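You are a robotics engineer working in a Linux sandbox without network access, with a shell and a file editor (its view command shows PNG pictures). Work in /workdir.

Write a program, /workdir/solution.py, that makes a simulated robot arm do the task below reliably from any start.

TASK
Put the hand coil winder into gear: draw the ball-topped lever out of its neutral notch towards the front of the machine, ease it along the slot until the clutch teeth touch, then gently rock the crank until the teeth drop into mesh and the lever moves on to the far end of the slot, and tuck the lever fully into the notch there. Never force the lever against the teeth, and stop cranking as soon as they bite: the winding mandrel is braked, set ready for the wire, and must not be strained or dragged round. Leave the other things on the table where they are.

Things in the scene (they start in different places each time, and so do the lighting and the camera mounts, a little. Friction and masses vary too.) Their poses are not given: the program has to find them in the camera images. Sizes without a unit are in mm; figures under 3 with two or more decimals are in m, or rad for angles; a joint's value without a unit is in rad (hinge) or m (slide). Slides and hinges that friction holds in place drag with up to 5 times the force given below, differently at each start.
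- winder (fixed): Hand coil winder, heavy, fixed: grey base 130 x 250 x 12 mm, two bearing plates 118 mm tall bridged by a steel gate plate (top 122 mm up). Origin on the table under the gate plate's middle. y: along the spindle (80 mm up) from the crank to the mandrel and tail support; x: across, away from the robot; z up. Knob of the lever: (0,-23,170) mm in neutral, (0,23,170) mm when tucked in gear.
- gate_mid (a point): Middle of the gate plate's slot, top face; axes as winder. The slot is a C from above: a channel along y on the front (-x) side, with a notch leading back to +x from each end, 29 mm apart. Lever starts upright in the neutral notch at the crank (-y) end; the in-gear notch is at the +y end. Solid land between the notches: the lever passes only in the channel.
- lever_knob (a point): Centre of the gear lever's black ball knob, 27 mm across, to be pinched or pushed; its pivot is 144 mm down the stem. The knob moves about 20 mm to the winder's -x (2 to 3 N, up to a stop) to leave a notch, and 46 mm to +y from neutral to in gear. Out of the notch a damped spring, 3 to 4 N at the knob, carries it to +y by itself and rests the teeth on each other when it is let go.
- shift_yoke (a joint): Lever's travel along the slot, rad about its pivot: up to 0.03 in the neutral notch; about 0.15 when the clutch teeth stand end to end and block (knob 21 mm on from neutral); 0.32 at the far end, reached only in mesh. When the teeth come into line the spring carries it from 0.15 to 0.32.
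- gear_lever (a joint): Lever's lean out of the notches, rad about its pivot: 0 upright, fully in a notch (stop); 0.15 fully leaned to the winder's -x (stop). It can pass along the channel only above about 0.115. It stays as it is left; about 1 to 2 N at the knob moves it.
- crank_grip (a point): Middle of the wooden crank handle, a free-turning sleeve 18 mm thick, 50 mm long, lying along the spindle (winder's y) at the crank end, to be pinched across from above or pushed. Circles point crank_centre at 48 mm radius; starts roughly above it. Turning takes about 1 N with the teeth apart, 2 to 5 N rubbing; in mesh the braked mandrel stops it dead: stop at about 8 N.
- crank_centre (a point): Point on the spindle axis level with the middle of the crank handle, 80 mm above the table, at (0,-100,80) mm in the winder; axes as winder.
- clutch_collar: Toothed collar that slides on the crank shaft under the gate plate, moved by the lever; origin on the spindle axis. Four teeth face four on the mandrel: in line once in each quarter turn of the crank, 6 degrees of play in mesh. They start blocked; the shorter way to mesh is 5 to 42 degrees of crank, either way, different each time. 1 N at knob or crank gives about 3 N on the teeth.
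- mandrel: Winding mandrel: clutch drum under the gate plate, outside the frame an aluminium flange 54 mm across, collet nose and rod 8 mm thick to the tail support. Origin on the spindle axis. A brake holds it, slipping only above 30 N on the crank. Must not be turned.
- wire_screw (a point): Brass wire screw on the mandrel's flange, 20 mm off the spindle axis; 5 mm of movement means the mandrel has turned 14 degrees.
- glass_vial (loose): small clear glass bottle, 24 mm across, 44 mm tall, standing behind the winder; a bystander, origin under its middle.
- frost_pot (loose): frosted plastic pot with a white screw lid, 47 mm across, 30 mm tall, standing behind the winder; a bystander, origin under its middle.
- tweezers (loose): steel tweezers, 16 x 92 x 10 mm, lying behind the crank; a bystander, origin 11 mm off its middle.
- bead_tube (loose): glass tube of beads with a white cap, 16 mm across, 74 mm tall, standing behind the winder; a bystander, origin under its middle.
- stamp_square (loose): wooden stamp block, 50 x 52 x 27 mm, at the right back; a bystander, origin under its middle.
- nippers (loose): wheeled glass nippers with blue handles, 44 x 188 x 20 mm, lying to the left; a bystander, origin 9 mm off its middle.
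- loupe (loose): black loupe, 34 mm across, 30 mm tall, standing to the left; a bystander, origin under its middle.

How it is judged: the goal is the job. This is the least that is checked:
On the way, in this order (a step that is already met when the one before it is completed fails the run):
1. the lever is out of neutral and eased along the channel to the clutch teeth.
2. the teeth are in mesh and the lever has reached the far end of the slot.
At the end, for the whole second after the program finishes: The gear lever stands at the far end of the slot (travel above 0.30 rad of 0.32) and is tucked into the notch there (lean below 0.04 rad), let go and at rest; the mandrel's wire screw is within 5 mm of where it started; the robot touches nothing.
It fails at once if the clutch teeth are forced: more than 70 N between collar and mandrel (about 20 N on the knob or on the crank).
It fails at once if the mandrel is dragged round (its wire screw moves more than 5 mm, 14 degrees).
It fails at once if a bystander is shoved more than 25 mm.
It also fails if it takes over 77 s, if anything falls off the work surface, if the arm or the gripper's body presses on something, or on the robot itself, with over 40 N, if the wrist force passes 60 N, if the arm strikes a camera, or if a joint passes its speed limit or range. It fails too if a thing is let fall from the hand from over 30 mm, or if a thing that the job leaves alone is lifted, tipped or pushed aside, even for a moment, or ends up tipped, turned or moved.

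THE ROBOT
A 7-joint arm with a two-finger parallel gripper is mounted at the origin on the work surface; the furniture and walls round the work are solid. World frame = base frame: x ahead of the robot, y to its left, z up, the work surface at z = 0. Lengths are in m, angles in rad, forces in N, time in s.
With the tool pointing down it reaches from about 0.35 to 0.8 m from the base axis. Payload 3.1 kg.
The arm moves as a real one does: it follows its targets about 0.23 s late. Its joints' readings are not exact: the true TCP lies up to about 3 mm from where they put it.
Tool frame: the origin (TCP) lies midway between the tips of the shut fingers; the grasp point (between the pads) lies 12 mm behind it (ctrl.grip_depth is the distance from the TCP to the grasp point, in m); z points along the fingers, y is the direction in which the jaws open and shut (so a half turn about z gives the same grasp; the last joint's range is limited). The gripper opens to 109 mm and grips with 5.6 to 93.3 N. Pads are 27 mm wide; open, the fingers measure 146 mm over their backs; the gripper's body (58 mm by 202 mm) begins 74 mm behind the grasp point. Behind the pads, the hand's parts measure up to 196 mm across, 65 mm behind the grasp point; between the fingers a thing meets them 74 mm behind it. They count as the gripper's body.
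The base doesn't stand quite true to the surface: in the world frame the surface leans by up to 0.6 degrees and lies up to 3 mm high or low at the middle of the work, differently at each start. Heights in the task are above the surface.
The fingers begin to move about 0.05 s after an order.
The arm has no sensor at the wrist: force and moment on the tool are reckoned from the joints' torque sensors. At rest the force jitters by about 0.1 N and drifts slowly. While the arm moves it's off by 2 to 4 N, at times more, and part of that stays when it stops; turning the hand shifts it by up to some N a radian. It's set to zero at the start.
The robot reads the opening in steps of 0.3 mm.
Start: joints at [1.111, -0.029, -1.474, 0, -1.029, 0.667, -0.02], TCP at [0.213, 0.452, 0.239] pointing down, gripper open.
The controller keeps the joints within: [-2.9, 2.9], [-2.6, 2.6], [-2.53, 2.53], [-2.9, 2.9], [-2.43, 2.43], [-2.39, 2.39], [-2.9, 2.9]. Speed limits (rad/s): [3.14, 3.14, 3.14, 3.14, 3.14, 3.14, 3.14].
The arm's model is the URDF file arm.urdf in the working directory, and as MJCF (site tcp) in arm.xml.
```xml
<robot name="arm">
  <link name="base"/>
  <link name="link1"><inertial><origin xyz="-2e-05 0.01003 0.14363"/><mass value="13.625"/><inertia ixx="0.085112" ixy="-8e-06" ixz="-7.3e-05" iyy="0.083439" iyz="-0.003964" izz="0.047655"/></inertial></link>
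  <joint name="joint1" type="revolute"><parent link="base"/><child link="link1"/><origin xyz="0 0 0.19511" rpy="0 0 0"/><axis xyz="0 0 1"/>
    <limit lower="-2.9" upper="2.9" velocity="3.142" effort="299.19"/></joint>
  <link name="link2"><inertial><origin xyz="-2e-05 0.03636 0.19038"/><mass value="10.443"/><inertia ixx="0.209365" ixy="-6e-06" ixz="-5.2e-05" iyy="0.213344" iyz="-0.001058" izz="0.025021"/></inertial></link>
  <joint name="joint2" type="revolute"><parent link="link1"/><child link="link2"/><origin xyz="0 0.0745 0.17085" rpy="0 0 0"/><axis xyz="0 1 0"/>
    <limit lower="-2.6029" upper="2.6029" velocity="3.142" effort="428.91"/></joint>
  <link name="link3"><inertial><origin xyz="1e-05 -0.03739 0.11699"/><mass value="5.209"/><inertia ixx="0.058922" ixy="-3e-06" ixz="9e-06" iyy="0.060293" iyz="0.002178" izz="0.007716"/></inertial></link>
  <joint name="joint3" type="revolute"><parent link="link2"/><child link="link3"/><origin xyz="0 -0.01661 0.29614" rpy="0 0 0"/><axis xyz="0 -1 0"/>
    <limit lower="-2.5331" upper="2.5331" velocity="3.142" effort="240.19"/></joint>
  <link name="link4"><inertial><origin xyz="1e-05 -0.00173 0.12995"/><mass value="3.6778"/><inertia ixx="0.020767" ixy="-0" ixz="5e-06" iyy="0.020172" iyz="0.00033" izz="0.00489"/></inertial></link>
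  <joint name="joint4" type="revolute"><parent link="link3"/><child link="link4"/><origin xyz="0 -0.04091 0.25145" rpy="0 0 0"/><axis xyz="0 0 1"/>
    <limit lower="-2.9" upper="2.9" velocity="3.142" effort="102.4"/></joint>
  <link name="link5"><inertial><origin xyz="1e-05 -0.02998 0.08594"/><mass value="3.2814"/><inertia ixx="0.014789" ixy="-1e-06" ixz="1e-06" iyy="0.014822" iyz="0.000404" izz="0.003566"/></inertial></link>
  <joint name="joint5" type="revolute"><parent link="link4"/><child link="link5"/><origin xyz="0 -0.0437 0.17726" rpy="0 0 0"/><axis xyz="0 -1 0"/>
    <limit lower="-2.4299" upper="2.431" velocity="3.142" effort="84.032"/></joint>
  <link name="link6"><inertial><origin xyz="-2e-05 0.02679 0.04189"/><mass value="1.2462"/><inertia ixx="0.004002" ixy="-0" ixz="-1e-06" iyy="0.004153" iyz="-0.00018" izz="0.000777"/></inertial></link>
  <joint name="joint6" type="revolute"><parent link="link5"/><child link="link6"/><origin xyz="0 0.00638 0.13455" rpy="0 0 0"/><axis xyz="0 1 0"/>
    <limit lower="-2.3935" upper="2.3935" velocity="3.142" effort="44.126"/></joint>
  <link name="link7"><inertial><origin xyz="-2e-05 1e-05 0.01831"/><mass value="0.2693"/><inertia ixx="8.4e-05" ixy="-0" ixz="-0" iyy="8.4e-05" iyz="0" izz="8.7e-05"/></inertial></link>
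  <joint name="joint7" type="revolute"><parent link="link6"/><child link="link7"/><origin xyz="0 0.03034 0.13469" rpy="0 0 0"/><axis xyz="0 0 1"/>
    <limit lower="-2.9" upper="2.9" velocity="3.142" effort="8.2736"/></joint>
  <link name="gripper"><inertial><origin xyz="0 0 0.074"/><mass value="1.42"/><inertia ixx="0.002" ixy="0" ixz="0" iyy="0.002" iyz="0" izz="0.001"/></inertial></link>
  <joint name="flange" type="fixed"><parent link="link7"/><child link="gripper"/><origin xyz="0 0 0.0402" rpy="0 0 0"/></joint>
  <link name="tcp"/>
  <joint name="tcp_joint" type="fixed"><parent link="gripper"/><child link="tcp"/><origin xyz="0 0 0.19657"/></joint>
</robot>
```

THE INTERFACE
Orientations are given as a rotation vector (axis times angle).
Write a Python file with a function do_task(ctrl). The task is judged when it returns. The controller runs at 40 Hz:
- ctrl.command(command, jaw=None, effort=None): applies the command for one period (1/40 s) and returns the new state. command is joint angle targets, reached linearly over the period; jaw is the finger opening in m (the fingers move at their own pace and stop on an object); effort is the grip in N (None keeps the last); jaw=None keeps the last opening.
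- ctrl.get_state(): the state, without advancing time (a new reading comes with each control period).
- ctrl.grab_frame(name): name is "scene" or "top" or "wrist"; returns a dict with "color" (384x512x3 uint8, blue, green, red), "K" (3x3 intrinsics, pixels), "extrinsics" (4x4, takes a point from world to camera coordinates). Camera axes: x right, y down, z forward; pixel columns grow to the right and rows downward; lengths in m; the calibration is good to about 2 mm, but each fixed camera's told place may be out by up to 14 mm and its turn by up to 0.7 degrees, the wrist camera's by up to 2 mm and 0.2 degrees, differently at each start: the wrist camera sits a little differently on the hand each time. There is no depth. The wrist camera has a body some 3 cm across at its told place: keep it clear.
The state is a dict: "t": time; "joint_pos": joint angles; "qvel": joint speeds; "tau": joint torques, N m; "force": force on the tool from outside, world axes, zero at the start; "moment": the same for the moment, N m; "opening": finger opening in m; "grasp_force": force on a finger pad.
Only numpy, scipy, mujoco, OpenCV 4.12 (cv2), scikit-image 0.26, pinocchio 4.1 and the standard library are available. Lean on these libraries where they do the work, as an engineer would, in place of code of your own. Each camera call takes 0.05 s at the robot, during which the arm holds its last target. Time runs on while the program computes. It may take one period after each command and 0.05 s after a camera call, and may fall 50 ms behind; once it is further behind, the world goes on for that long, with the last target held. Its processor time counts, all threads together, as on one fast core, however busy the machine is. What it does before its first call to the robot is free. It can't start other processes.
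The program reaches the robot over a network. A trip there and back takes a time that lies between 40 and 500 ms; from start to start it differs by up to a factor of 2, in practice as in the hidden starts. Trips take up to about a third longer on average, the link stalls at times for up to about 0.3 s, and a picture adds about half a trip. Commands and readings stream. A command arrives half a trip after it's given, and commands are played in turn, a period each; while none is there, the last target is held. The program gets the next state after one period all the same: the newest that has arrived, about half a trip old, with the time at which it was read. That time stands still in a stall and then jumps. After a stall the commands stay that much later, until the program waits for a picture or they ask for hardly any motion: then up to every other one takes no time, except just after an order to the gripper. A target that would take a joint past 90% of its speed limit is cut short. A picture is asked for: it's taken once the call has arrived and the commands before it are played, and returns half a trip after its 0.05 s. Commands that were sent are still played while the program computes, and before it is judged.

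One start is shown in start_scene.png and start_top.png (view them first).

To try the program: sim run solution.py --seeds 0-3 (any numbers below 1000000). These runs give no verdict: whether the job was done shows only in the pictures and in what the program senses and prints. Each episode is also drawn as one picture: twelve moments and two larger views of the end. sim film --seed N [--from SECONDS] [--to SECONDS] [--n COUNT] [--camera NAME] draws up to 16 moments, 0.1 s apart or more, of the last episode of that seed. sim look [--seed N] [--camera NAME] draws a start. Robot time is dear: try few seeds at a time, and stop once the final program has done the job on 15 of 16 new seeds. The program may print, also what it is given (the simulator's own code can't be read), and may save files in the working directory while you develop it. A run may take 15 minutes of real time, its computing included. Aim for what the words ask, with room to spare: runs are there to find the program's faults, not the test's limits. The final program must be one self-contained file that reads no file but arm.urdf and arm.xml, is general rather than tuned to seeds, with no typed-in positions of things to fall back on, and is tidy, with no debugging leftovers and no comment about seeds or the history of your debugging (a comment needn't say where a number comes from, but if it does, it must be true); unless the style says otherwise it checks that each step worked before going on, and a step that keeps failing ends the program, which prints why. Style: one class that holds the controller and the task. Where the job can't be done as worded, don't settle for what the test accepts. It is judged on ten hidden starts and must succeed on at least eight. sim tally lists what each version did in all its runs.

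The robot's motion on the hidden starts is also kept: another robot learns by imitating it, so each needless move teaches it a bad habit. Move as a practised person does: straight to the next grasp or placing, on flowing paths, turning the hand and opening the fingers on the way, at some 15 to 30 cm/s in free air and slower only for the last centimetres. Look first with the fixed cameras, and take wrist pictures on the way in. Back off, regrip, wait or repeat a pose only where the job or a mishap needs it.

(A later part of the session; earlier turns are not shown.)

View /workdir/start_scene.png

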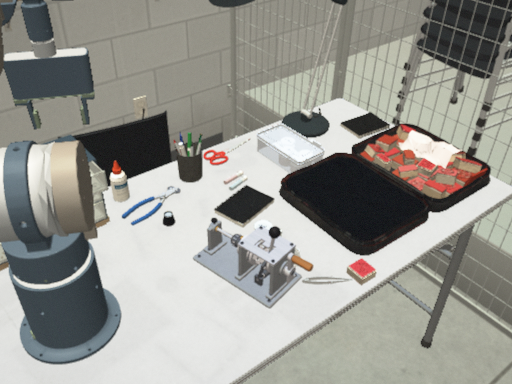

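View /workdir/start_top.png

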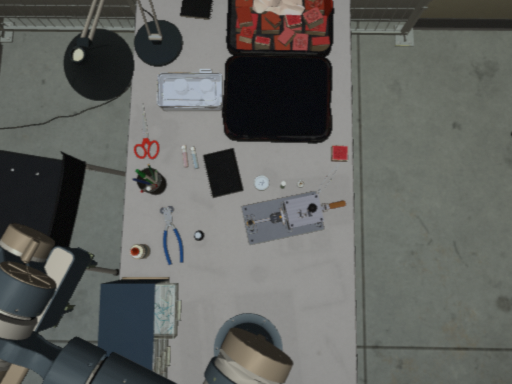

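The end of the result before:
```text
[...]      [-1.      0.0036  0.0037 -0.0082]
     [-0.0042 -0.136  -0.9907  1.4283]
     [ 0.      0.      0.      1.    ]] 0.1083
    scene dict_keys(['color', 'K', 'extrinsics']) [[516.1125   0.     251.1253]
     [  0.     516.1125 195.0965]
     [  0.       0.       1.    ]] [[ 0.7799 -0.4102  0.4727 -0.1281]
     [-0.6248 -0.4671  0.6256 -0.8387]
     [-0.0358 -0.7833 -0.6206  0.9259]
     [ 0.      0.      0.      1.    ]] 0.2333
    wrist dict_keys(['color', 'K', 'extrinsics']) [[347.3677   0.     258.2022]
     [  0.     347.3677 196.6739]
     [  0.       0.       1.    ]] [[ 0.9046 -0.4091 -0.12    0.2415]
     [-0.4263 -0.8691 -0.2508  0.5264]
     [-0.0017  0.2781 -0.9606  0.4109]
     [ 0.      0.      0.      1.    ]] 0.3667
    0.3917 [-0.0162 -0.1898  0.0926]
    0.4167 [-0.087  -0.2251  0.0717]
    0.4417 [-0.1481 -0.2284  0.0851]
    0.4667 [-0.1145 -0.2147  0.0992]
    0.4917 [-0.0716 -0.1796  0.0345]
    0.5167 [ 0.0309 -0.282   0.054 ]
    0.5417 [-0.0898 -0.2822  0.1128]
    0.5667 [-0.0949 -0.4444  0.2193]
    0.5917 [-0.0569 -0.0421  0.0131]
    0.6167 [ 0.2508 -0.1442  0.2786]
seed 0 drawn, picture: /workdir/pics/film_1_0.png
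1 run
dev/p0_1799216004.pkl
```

```bash
cd /workdir; cat > dev/a.py <<'E'
import numpy as np, pickle, glob, mujoco, cv2
np.set_printoptions(precision=4,suppress=True)
fr=pickle.load(open(glob.glob('dev/p0_*.pkl')[0],'rb'))
m=mujoco.MjModel.from_xml_path('arm.xml');d=mujoco.MjData(m)
d.qpos[:]=fr['s']['joint_pos'];mujoco.mj_forward(m,d)
T=np.eye(4);T[:3,:3]=d.site_xmat[0].reshape(3,3);T[:3,3]=d.site_xpos[0]
print(T);print(np.linalg.inv(T)@np.linalg.inv(fr['wrist']['extrinsics']))
def bp(f,uv,z):
    C=np.linalg.inv(f['extrinsics']);r=C[:3,:3]@np.linalg.solve(f['K'],[*uv,1]);return C[:3,3]+r*(z-C[2,3])/r[2]
print(bp(fr['top'],(330,192),.17),bp(fr['top'],(354,190),.128))
for uv in [(105,280),(170,280),(185,335)]: print(bp(fr['top'],uv,0.15))
print(np.abs(fr['top']['color'].astype(int)-cv2.imread('dev/look_top_0.png')).mean())
E
python dev/a.py
```

View /workdir/pics/film_1_0.png

```text
[[-0.4256 -0.9049 -0.006   0.2113]
 [-0.9049  0.4256 -0.0091  0.4508]
 [ 0.0108  0.0016 -0.9999  0.2342]
 [ 0.      0.      0.      1.    ]]
[[ 0.0008  0.9635  0.2677 -0.0794]
 [-1.      0.0007  0.0003  0.0051]
 [ 0.0001 -0.2677  0.9635 -0.1776]
 [ 0.      0.      0.      1.    ]]
[ 0.4726 -0.2165  0.17  ] [ 0.483  -0.2951  0.128 ]
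[0.2242 0.4292 0.15  ]
[0.2237 0.2433 0.15  ]
[0.0723 0.1976 0.15  ]
0.6910230848524306
```

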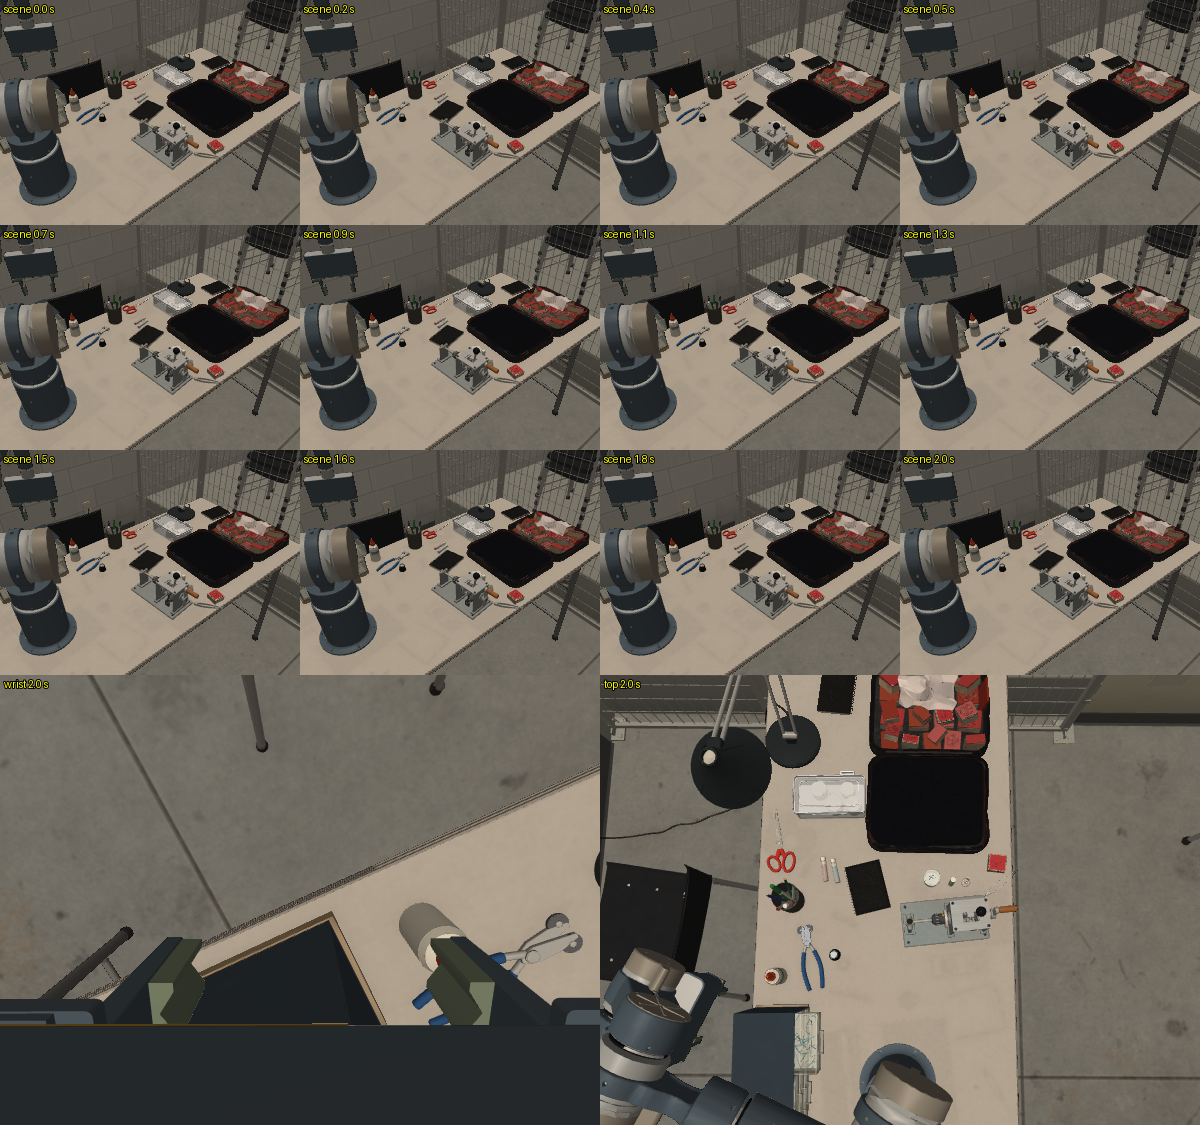

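```bash
cd /workdir; cat > dev/b.py <<'E'
import numpy as np, pickle, glob, cv2
np.set_printoptions(precision=4,suppress=True)
fr=pickle.load(open(glob.glob('dev/p0_*.pkl')[0],'rb'))
print(fr['s'])
out=[]
for s in range(12):
    im=cv2.imread(f'dev/look_top_{s}.png')
    hsv=cv2.cvtColor(im,cv2.COLOR_BGR2HSV)
    m=cv2.inRange(hsv,(7,125,50),(24,255,255))
    n,l,st,c=cv2.connectedComponentsWithStats(m)
    print(s,[(c[i].round(),st[i,4],np.median(hsv[l==i],0)) for i in range(1,n) if st[i,4]>25])
    out.append(cv2.resize(im[130:250,230:380],None,fx=3.3,fy=3.3,interpolation=cv2.INTER_CUBIC))
cv2.imwrite('/tmp/m.png',np.vstack([np.hstack(out[i*4:i*4+4]) for i in range(3)]))
E
python dev/b.py
```

View /tmp/m.png

```text
{'t': 0.6167, 'joint_pos': array([ 1.111 , -0.0208, -1.4743,  0.0014, -1.0317,  0.6672, -0.02  ]), 'qvel': array([ 0.0021,  0.0212, -0.0007, -0.0011, -0.0013, -0.0024, -0.002 ]), 'tau': array([ -0.0182, -41.9829,  52.3304,  -1.9373,   3.0808,  -0.1777,
        -0.0016]), 'force': array([ 0.2508, -0.1442,  0.2786]), 'moment': array([-0.021 , -0.0129, -0.0057]), 'grasp_force': 0.0, 'opening': 0.109296}
0 [(array([274.,  19.]), np.int32(29), array([  7., 149., 104.])), (array([354., 190.]), np.int32(78), array([ 13. , 175.5, 145.5]))]
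1 [(array([261.,   8.]), np.int32(134), array([  7. , 182.5, 107. ])), (array([269.,  29.]), np.int32(36), array([  7., 196., 135.])), (array([279.,  30.]), np.int32(40), array([  7., 180., 114.])), (array([330., 165.]), np.int32(75), array([ 14., 179., 138.])), (array([132., 245.]), np.int32(42), array([  7., 185., 135.]))]
2 [(array([264.,  15.]), np.int32(29), array([  7., 155.,  99.])), (array([268.,  13.]), np.int32(29), array([  7., 181., 122.])), (array([348., 188.]), np.int32(78), array([ 14.5, 174. , 153. ]))]
3 [(array([334., 172.]), np.int32(69), array([ 14., 171., 131.]))]
4 [(array([334., 192.]), np.int32(74), array([ 14., 161., 138.]))]
5 [(array([337., 191.]), np.int32(72), array([ 15., 161., 121.]))]
6 [(array([330., 179.]), np.int32(54), array([ 14., 137., 129.]))]
7 [(array([344., 193.]), np.int32(75), array([ 14., 167., 112.]))]
8 [(array([233.,   2.]), np.int32(85), array([  7., 191., 129.])), (array([261.,  18.]), np.int32(287), array([  7., 189., 129.])), (array([272.,  40.]), np.int32(148), array([  7. , 187.5, 124.5])), (array([326., 179.]), np.int32(69), array([ 14., 165., 128.]))]
9 [(array([347., 167.]), np.int32(67), array([ 14., 167., 125.]))]
10 [(array([327., 188.]), np.int32(72), array([ 13. , 164. , 158.5]))]
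11 [(array([347., 208.]), np.int32(76), array([ 14. , 172. , 127.5]))]
```

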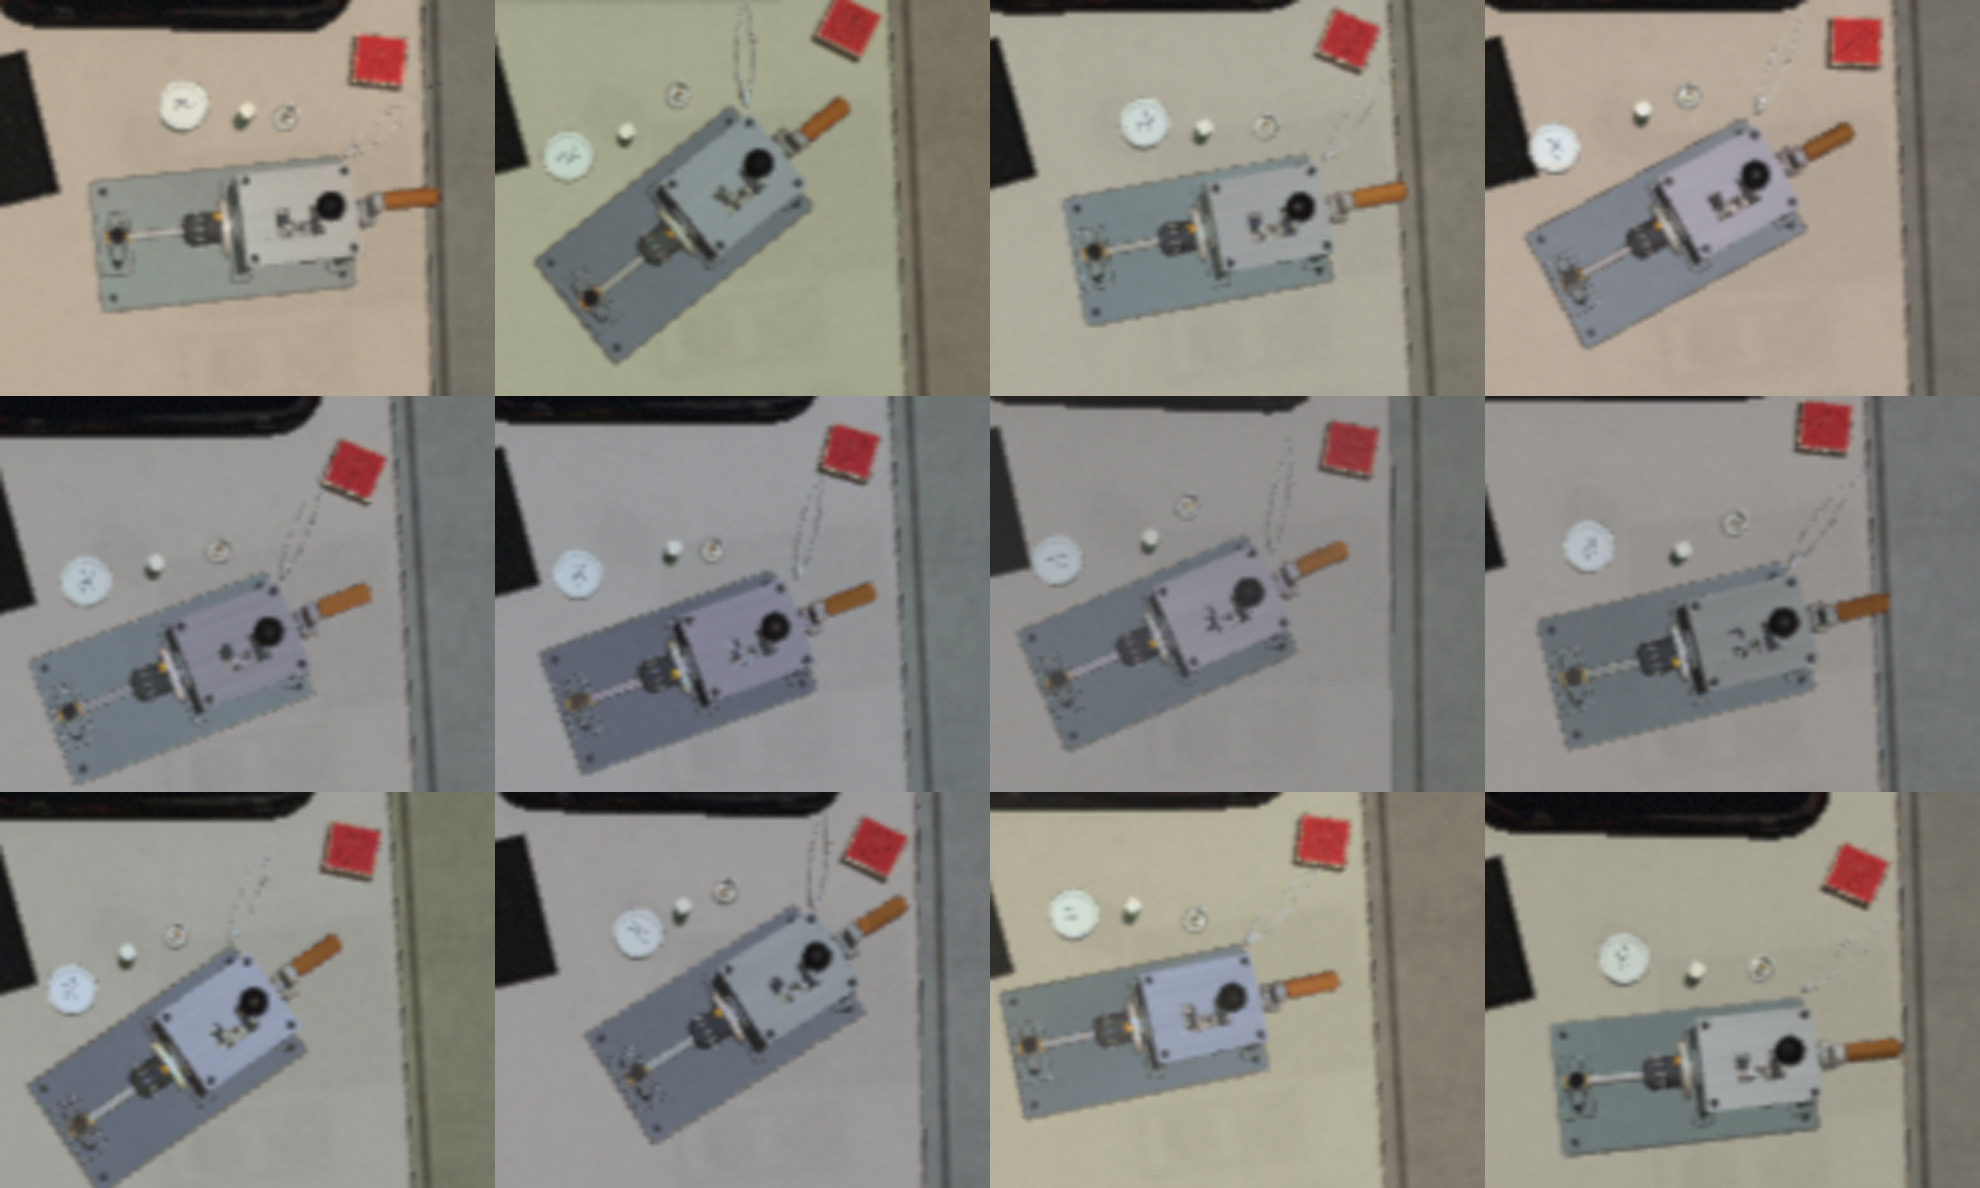

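```bash
cd /workdir; cat > dev/lib.py <<'E'
import numpy as np, pickle, time, cv2, mujoco
from scipy.spatial.transform import Rotation as Rot
np.set_printoptions(precision=4,suppress=True,linewidth=200)
m=mujoco.MjModel.from_xml_path('arm.xml');d=mujoco.MjData(m)
def fk(q):
    d.qpos[:]=q;mujoco.mj_kinematics(m,d);mujoco.mj_comPos(m,d)
    return d.site_xpos[0].copy(),d.site_xmat[0].reshape(3,3).copy()
def jac(q):
    fk(q);J=np.zeros((6,7));mujoco.mj_jacSite(m,d,J[:3],J[3:],0);return J
def down(a):
    c,s=np.cos(a),np.sin(a);return np.array([[c,s,0],[s,-c,0],[0,0,-1.]])
def ik(q,p,R):
    q=q.copy()
    for i in range(4):
        p0,R0=fk(q);e=np.r_[p-p0,Rot.from_matrix(R@R0.T).as_rotvec()];J=jac(q)
        q+=J.T@np.linalg.solve(J@J.T+1e-6*np.eye(6),e)
    return q
def bp(f,uv,z):
    C=np.linalg.inv(f['extrinsics']);r=C[:3,:3]@np.linalg.solve(f['K'],[*uv,1]);return C[:3,3]+r*(z-C[2,3])/r[2]
def proj(f,P):
    P=np.asarray(P);c=P@f['extrinsics'][:3,:3].T+f['extrinsics'][:3,3];u=c@f['K'].T;return u[...,:2]/u[...,2:]
E
cat dev/lib.py > dev/p1.py; cat >> dev/p1.py <<'E'
def coarse(f):
    im=f['color'];hsv=cv2.cvtColor(im,cv2.COLOR_BGR2HSV)
    n,l,st,c=cv2.connectedComponentsWithStats(cv2.inRange(hsv,(10,120,50),(24,255,255)))
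    i=1+np.argmax(st[1:,4]);h=bp(f,c[i],.128)
    g=cv2.GaussianBlur(im.max(2).astype(np.float32),(0,0),2.5)
    v,u=np.mgrid[:384,:512];r=np.hypot(u-c[i][0],v-c[i][1]);g[(r>30)|(r<18)]=255
    v,u=np.unravel_index(g.argmin(),g.shape);k=bp(f,(u,v),.17)
    y=(k-h)[:2];return k,np.arctan2(y[1],y[0])-np.pi/2
def do_task(ctrl):
    log=[];frs=[]
    s=ctrl.get_state();q=s['joint_pos'].copy()
    top=ctrl.grab_frame('top');k,psi=coarse(top);print(k,np.degrees(psi))
    p,R=fk(q);a=np.arctan2(R[1,0],R[0,0])
    def go(p1,a1,T,jaw=None,bulge=0):
        nonlocal p,a,q
        n=int(T*40)
        for i in range(1,n+1):
            t=i/n;u=t**3*(10-15*t+6*t*t)
            pp=p+(p1-p)*u+np.array([bulge,0,0])*4*u*(1-u)
            q=ik(q,pp,down(a+(a1-a)*u));s=ctrl.command(q,jaw=jaw);log.append((q.copy(),s))
        p,a=p1,a1
    def snap(tag):
        f=ctrl.grab_frame('wrist');frs.append((tag,f,len(log),ctrl.get_state()))
    X=np.array([np.cos(psi),np.sin(psi),0]);Y=np.array([-np.sin(psi),np.cos(psi),0]);Z=np.array([0,0,1.])
    A=psi-np.pi/2
    go(k+.12*Z-.05*Y,A,3.2,jaw=.06,bulge=.05);snap('a_mov');go(p,A,.6);snap('a');print(q)
    go(k+.05*Z-.03*Y,A,.8);snap('b_mov');go(p,A,.6);snap('b')
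    go(k+.04*Z-.06*X-.04*Y,A,.8);go(p,A,.5);snap('c')
    go(k+.04*Z+.04*X-.08*Y,A,1.,jaw=0.02);go(p,A,.5);snap('d');print(q)
    pickle.dump(dict(log=log,frs=frs,top=top,k=k,psi=psi),open('dev/p1_%.3f.pkl'%k[0],'wb'))
E
sim run dev/p1.py --seeds 0-1; ls dev/*.pkl
```

```text
seed 0: ran (10.25 s)
  peaks (forces smoothed over 0.04 s; joint_speed as a share of its limit): {'wrist_N': 1.25, 'joint_speed': 0.45}
  printed:
    [ 0.4726 -0.2136  0.17  ] 8.252170922196475
    [-0.5198  0.1078 -1.2412 -0.     -0.9876  0.8051 -2.2346]
    [-0.5181  0.2665 -1.2375 -0.     -0.8915  0.7461 -2.2329]
seed 1: ran (10.1 s)
  peaks (forces smoothed over 0.04 s; joint_speed as a share of its limit): {'wrist_N': 1.14, 'joint_speed': 0.5}
  printed:
    [ 0.4646 -0.1606  0.17  ] 34.48182726288693
    [-0.4075  0.0649 -1.2824 -0.     -1.0076  0.7866 -2.5801]
    [-0.3766  0.2149 -1.2922 -0.     -0.9138  0.7207 -2.5492]
seed 0 drawn, picture: /workdir/pics/film_3_0.png
seed 1 drawn, picture: /workdir/pics/film_3_1.png
2 run
dev/p0_1799216004.pkl
dev/p1_0.465.pkl
dev/p1_0.473.pkl
```

```bash
cd /workdir; cat > dev/c.py <<'E'
from lib import *
rows=[]
for fn in ['dev/p1_0.473.pkl','dev/p1_0.465.pkl']:
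    D=pickle.load(open(fn,'rb'))
    rows.append([f['color'] for t,f,i,s in D['frs']])
    for t,f,i,s in D['frs']:
        p,R=fk(s['joint_pos']);T=np.eye(4);T[:3,:3]=R;T[:3,3]=p
        print(t,s['t'],D['log'][i-1][1]['t'],(np.linalg.inv(T)@np.linalg.inv(f['extrinsics']))[:3,3],'cmd-read',(fk(D['log'][i-1][0])[0]-p)*1e3,s['joint_pos']-D['log'][i-1][0],s['force'],s['opening'])
cv2.imwrite('/tmp/m.png',np.vstack([np.hstack([r[i] for i in (1,3,4,5)]) for r in rows]))
cv2.imwrite('/tmp/m2.png',cv2.resize(np.hstack([rows[0][0],rows[1][3]]),None,fx=2,fy=2,interpolation=cv2.INTER_CUBIC))
import matplotlib
E
PYTHONPATH=dev python dev/c.py
```

View /tmp/m.png

View /tmp/m2.png

```text
Traceback (most recent call last):
  File "/workdir/dev/c.py", line 1, in <module>
    from lib import *
  File "/workdir/dev/lib.py", line 1, in <module>
    import numpy as np, pickle, time, cv2, mujoco
ModuleNotFoundError: No module named 'cv2'
```

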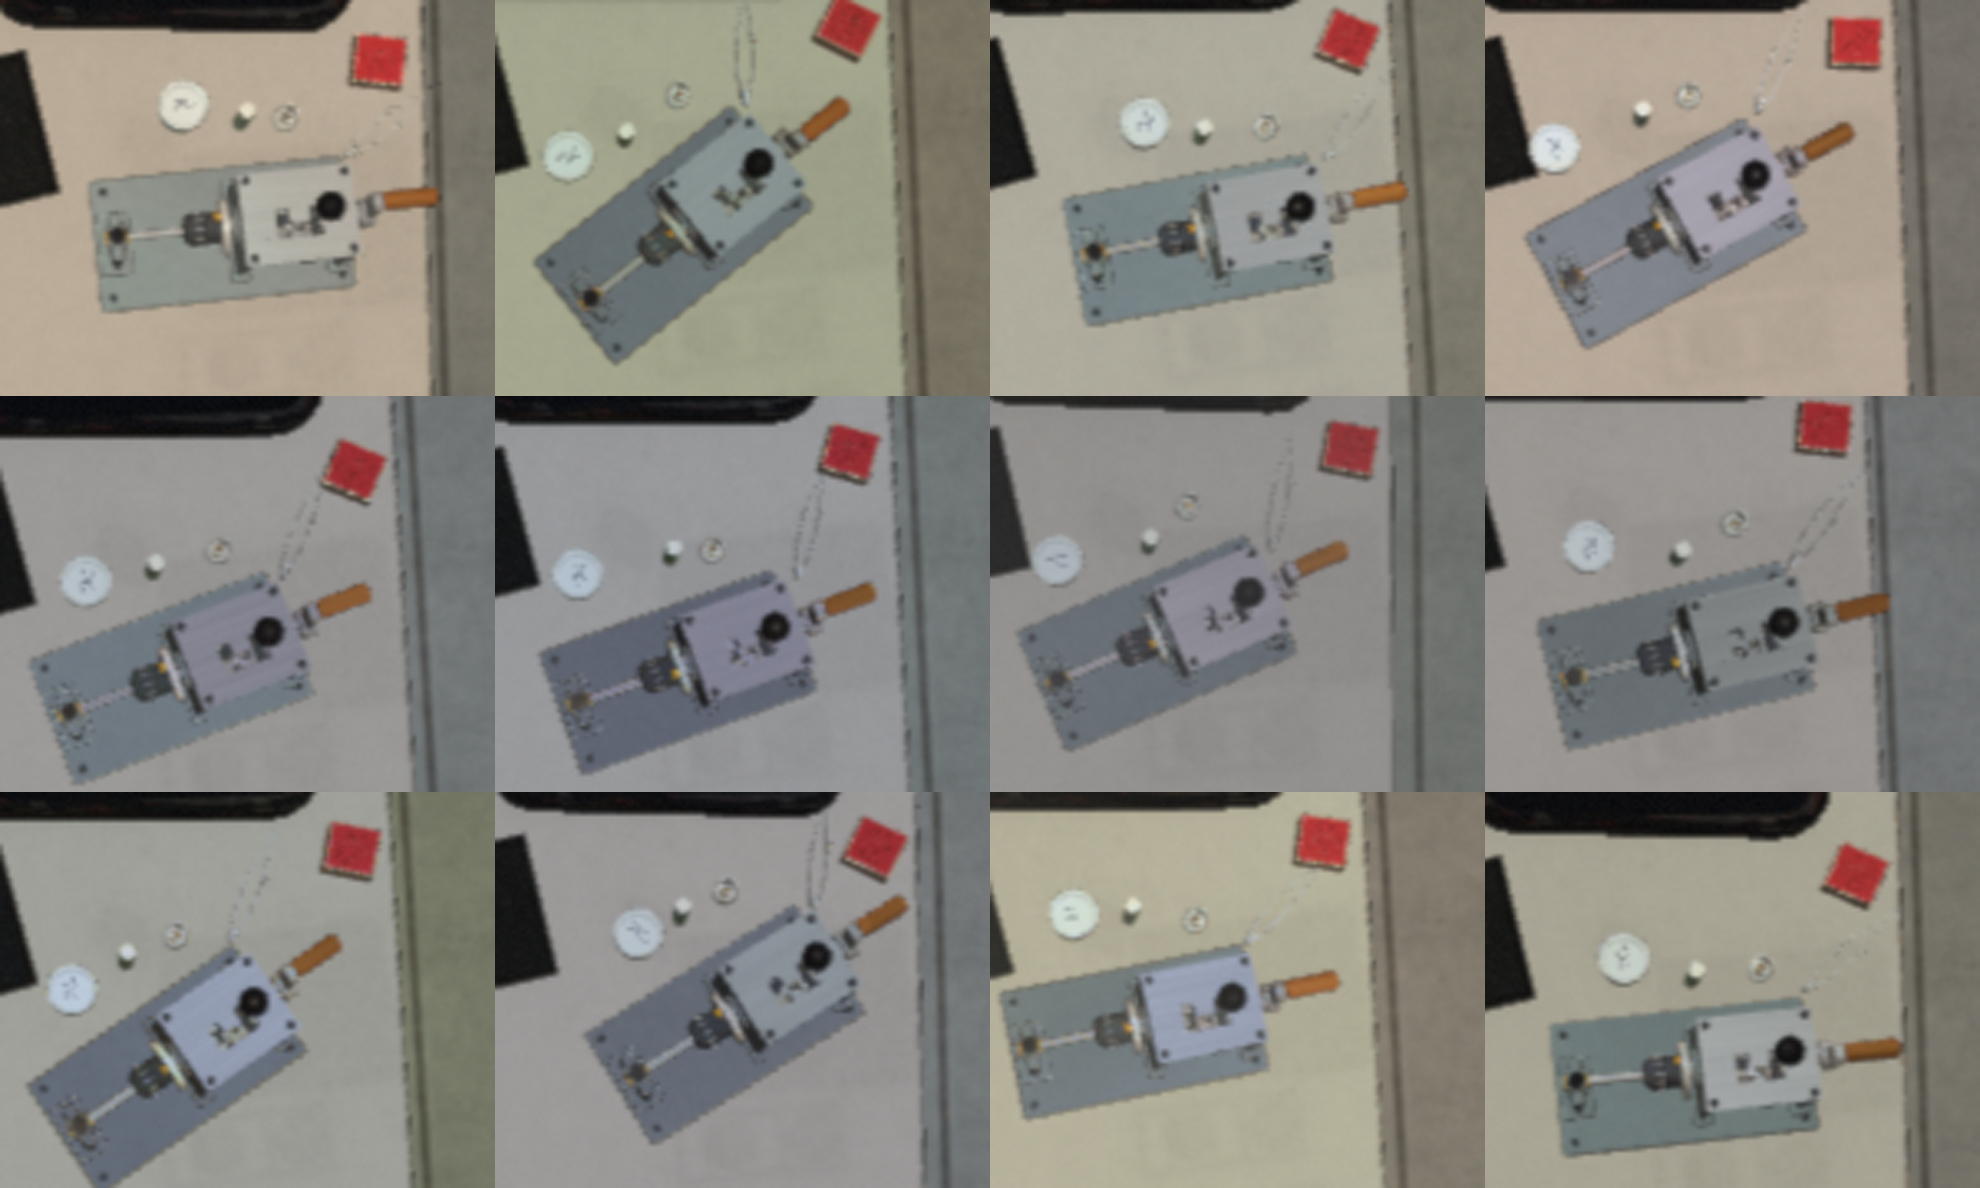

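```text
The path /tmp/m2.png does not exist. Please provide a valid path.
```

```bash
cd /workdir; python dev/c.py
```

View /tmp/m.png

View /tmp/m2.png

```text
a_mov 3.45 3.3083 [-0.0813  0.005  -0.1769] cmd-read [ 0.5163 -1.8411  0.2145] [ 0.0028 -0.0034 -0.0037 -0.0004 -0.0021 -0.002   0.0042] [-5.7371  0.1854 -0.1066] 0.059994
a 4.1833 4.05 [-0.0795  0.0051 -0.1772] cmd-read [ 0.0953  0.1238 -0.0019] [ 0.     -0.     -0.     -0.0004 -0.     -0.     -0.    ] [-6.0591  1.0103 -0.4729] 0.059994
b_mov 5.1167 4.9833 [-0.0779  0.0052 -0.1824] cmd-read [ 0.8606  0.8381 -4.3776] [-0.0025  0.0024  0.0114  0.0004 -0.0018  0.0113 -0.0029] [-5.3343 -0.4206 -0.5672] 0.059994
b 5.8583 5.7167 [-0.0795  0.0051 -0.1772] cmd-read [-0.1683 -0.0542 -0.15  ] [-0.     -0.0001  0.0001  0.0003  0.0001  0.      0.    ] [-5.0911 -0.9605  0.4355] 0.059994
c 7.2917 7.1583 [-0.0795  0.005  -0.1772] cmd-read [-0.2174 -0.0793  0.075 ] [ 0.0005  0.0006  0.0004 -0.0001  0.0001 -0.      0.0001] [-4.9581  1.1053 -0.7622] 0.059994
d 8.925 8.7917 [-0.0795  0.0052 -0.1774] cmd-read [ 0.3068  0.0239 -0.1243] [-0.0002 -0.0008 -0.0007 -0.0001 -0.0003 -0.0001 -0.    ] [-5.3441  0.0384 -0.5518] 0.019899
a_mov 3.4083 3.2917 [-0.0809  0.0044 -0.177 ] cmd-read [ 0.6613 -1.631   0.2548] [ 0.0027 -0.0031 -0.0034 -0.0004 -0.002  -0.0019  0.0058] [1.5344 5.8237 0.4414] 0.059994
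a 4.1167 4.0083 [-0.0795  0.0051 -0.1772] cmd-read [ 0.0503  0.0989 -0.0226] [ 0.0001 -0.0001 -0.     -0.0003 -0.     -0.     -0.    ] [ 1.9222  7.1108 -0.6099] 0.059994
b_mov 5.0333 4.9167 [-0.0779  0.0052 -0.1825] cmd-read [ 0.4235  0.8593 -4.487 ] [-0.0022  0.0034  0.0125  0.0004 -0.0014  0.0119 -0.0021] [2.418  4.6456 0.3794] 0.059994
b 5.75 5.6333 [-0.0795  0.0051 -0.1773] cmd-read [-0.1589 -0.0437 -0.0562] [-0.0001  0.0001  0.0002  0.0003  0.0002  0.      0.    ] [2.1377 5.3957 2.1362] 0.059994
c 7.1667 7.05 [-0.0795  0.005  -0.1772] cmd-read [-0.186  -0.1654  0.0155] [ 0.0006  0.0003  0.0002 -0.0002  0.0001 -0.     -0.    ] [3.6215 6.0121 0.4944] 0.059994
d 8.7833 8.6667 [-0.0795  0.0052 -0.1773] cmd-read [ 0.3048  0.214  -0.1537] [-0.0004 -0.0008 -0.0005 -0.0001 -0.0002 -0.     -0.    ] [0.9089 5.2109 0.0601] 0.019899
Traceback (most recent call last):
  File "/workdir/dev/c.py", line 11, in <module>
    import matplotlib
ModuleNotFoundError: No module named 'matplotlib'
```

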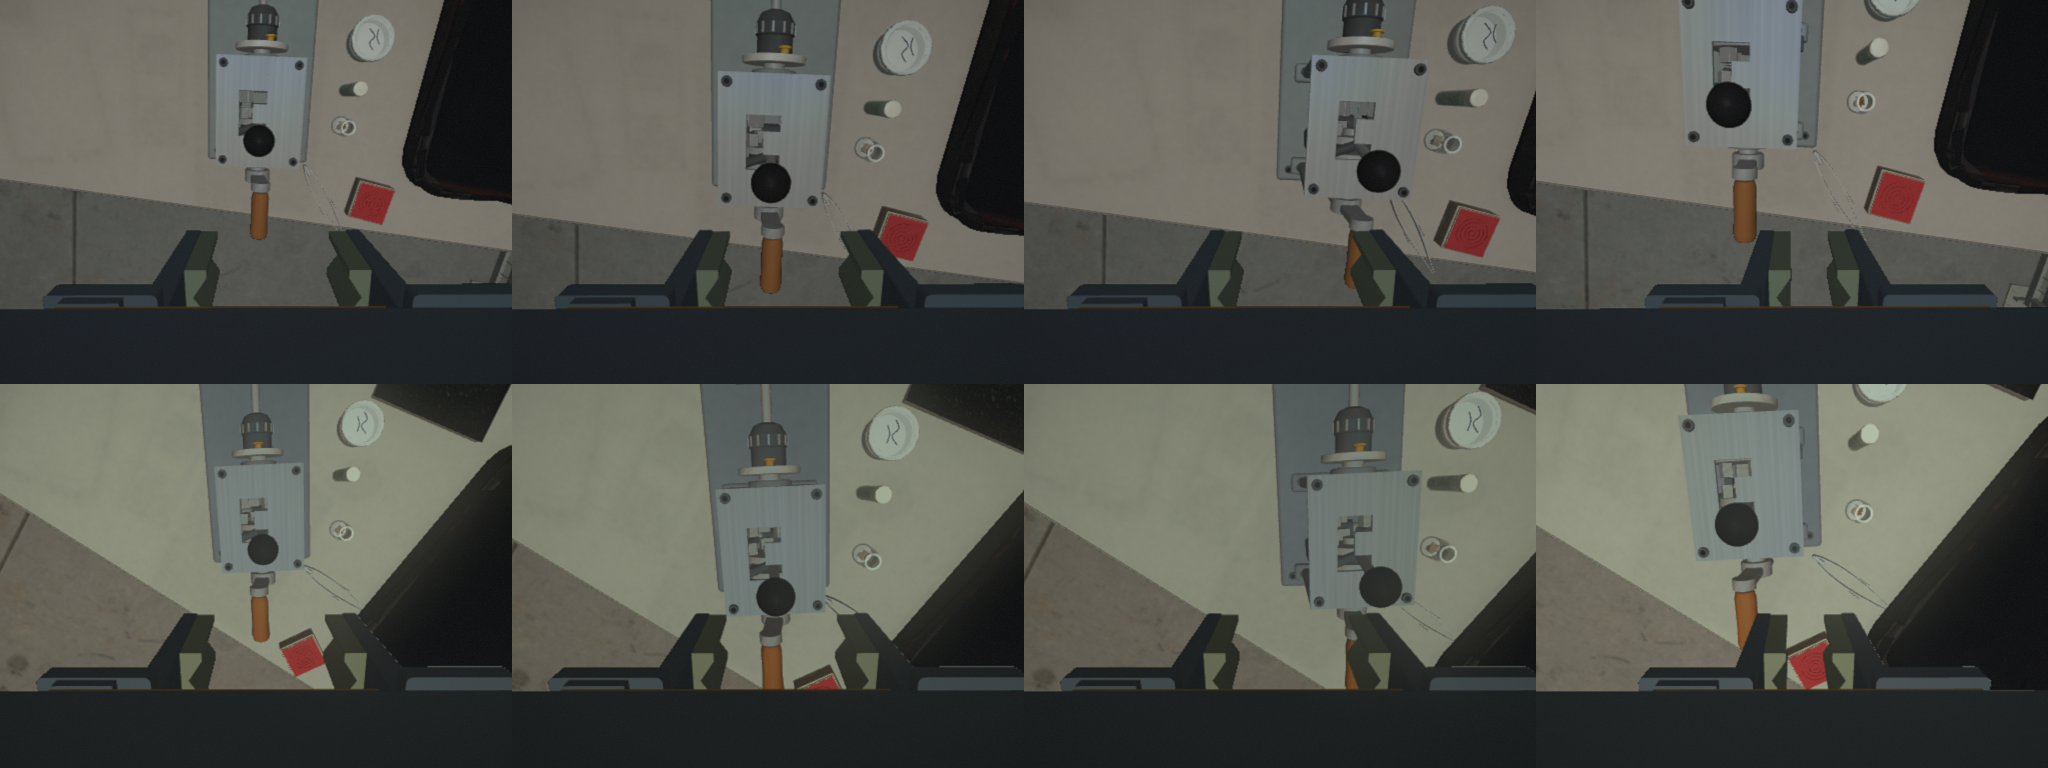

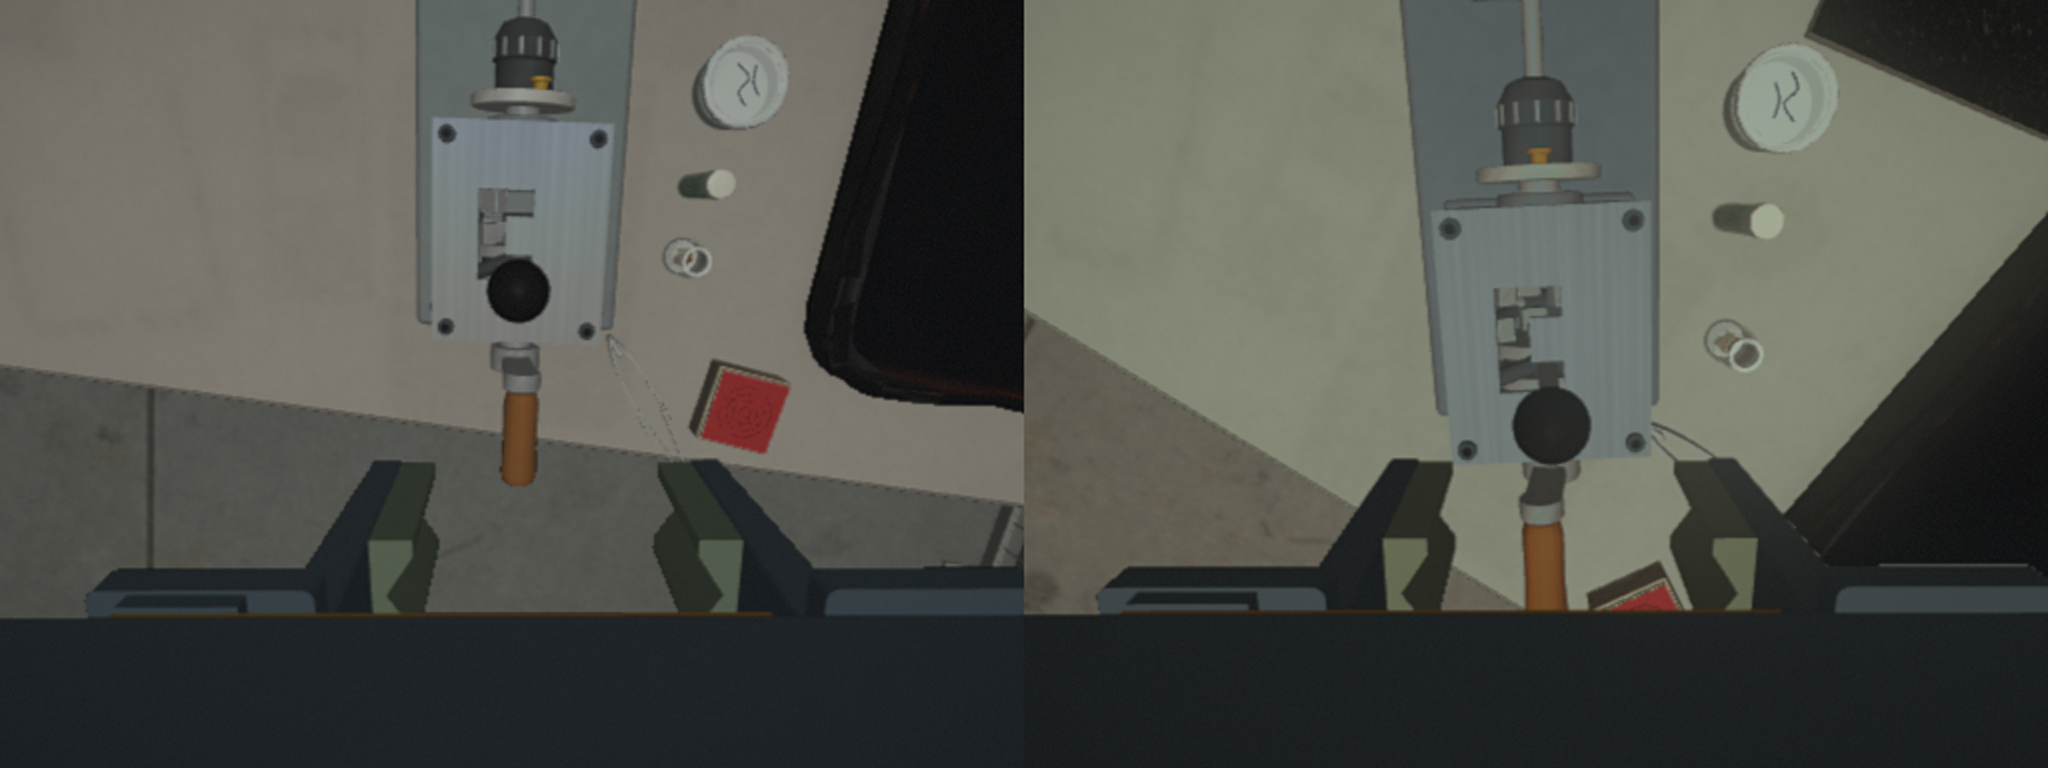

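```bash
cd /workdir; cat > dev/d.py <<'E'
from lib import *
from scipy.optimize import least_squares
def blobs(im):
    g=im.astype(np.float32).mean(2)
    bg=cv2.morphologyEx(cv2.GaussianBlur(g,(0,0),.8),cv2.MORPH_CLOSE,cv2.getStructuringElement(cv2.MORPH_ELLIPSE,(17,17)))
    r=g/bg
    n,l,st,c=cv2.connectedComponentsWithStats((r<.7).astype(np.uint8))
    return [(c[i],st[i,4]) for i in range(1,n) if 30<st[i,4]<150 and abs(st[i,2]-st[i,3])<3 and st[i,4]>.65*st[i,2]*st[i,3]]
def knob(f,k):
    g=f['color'].astype(np.float32).mean(2);u=proj(f,k).astype(int)
    n,l,st,c=cv2.connectedComponentsWithStats(cv2.morphologyEx((g<55).astype(np.uint8),cv2.MORPH_OPEN,cv2.getStructuringElement(cv2.MORPH_ELLIPSE,(21,21))))
    i=np.argmin(np.linalg.norm(c-u,axis=1)+1e3*(st[:,4]>3000));return c[i],st[i,4]
for fn in ['dev/p1_0.473.pkl','dev/p1_0.465.pkl']:
    D=pickle.load(open(fn,'rb'));psi=D['psi'];k=D['k']
    print(D['frs'][0][1]['K'])
    Rw=Rot.from_euler('z',psi).as_matrix()
    P=[k+Rw@np.array([a*.034,.023+b*.046,-.048]) for a,b in [(-1,-1),(1,-1),(1,1),(-1,1)]]+[k]
    out=[]
    for j,p in enumerate(P):
        obs=[]
        for t,f,i,s in D['frs']:
            if j==4: obs.append((f,knob(f,k)[0]));continue
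            b=blobs(f['color']);u=proj(f,p);c=min(b,key=lambda x:np.linalg.norm(x[0]-u))
            if np.linalg.norm(c[0]-u)<25: obs.append((f,c[0]))
        r=least_squares(lambda x:np.concatenate([proj(f,x)-u for f,u in obs]),p,loss='soft_l1');out.append(r.x)
        print(r.x,r.fun.round(1))
    out=np.array(out);o=out[:4].mean(0);y=out[2]+out[3]-out[0]-out[1];ps=np.arctan2(y[1],y[0])-np.pi/2
    print(np.degrees(ps),o);print((out-o)@Rot.from_euler('z',ps).as_matrix()*1e3)
D=pickle.load(open('dev/p1_0.473.pkl','rb'));D2=pickle.load(open('dev/p1_0.465.pkl','rb'))
ims=[x['frs'][3][1]['color'][200:320,140:400] for x in (D,D2)]
cv2.imwrite('/tmp/m.png',cv2.resize(np.vstack(ims),None,fx=5,fy=5,interpolation=cv2.INTER_NEAREST)*2)
for x in (D,D2):
  for q,s in x['log'][-110::3]: print(s['t'],((fk(q)[0]-fk(s['joint_pos'])[0])*1e3).round(1),s['force'].round(1),s['opening'],s['grasp_force'])
  break
E
python dev/d.py
```

View /tmp/m.png

```text
[[347.3677   0.     258.2022]
 [  0.     347.3677 196.6739]
 [  0.       0.       1.    ]]
[ 0.4358 -0.2458  0.1257] [ 0.2 -0.1  0.2  0.  -0.1 -0.1  0.  -0.  -0.  -0.  -0.2  0.2]
[ 0.5054 -0.2384  0.1257] [ 0.2 -0.3  0.2 -0.2 -0.   0.1 -0.  -0.1 -0.1  0.2 -0.2  0.3]
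[ 0.496  -0.1489  0.1259] [ 0.1 -0.2  0.3 -0.2  0.1 -0.  -0.1  0.   0.1 -0.1 -0.3  0.4]
[ 0.4264 -0.1564  0.1265] [ 0.1 -0.   0.2 -0.1 -0.2 -0.1 -0.   0.2 -0.1 -0. ]
[ 0.4682 -0.2174  0.1733] [ 0.5 -0.   0.4 -0.1 -0.1  0.  -0.1 -0.1 -0.1 -0.  -0.3  0.2]
6.011254454365166 [ 0.4659 -0.1974  0.126 ]
[[-35.0051 -45.0469  -0.3025]
 [ 35.0051 -44.9167  -0.2158]
 [ 35.002   45.0504  -0.0415]
 [-35.002   44.9132   0.5598]
 [  0.1468 -20.1227  47.3716]]
[[347.3677   0.     258.2022]
 [  0.     347.3677 196.6739]
 [  0.       0.       1.    ]]
Traceback (most recent call last):
  File "/workdir/dev/d.py", line 25, in <module>
    r=least_squares(lambda x:np.concatenate([proj(f,x)-u for f,u in obs]),p,loss='soft_l1');out.append(r.x)
  File "/workdir/dev/d.py", line 25, in <lambda>
    r=least_squares(lambda x:np.concatenate([proj(f,x)-u for f,u in obs]),p,loss='soft_l1');out.append(r.x)
                             ~~~~~~~~~~~~~~^^^^^^^^^^^^^^^^^^^^^^^^^^^^^^
ValueError: need at least one array to concatenate
```

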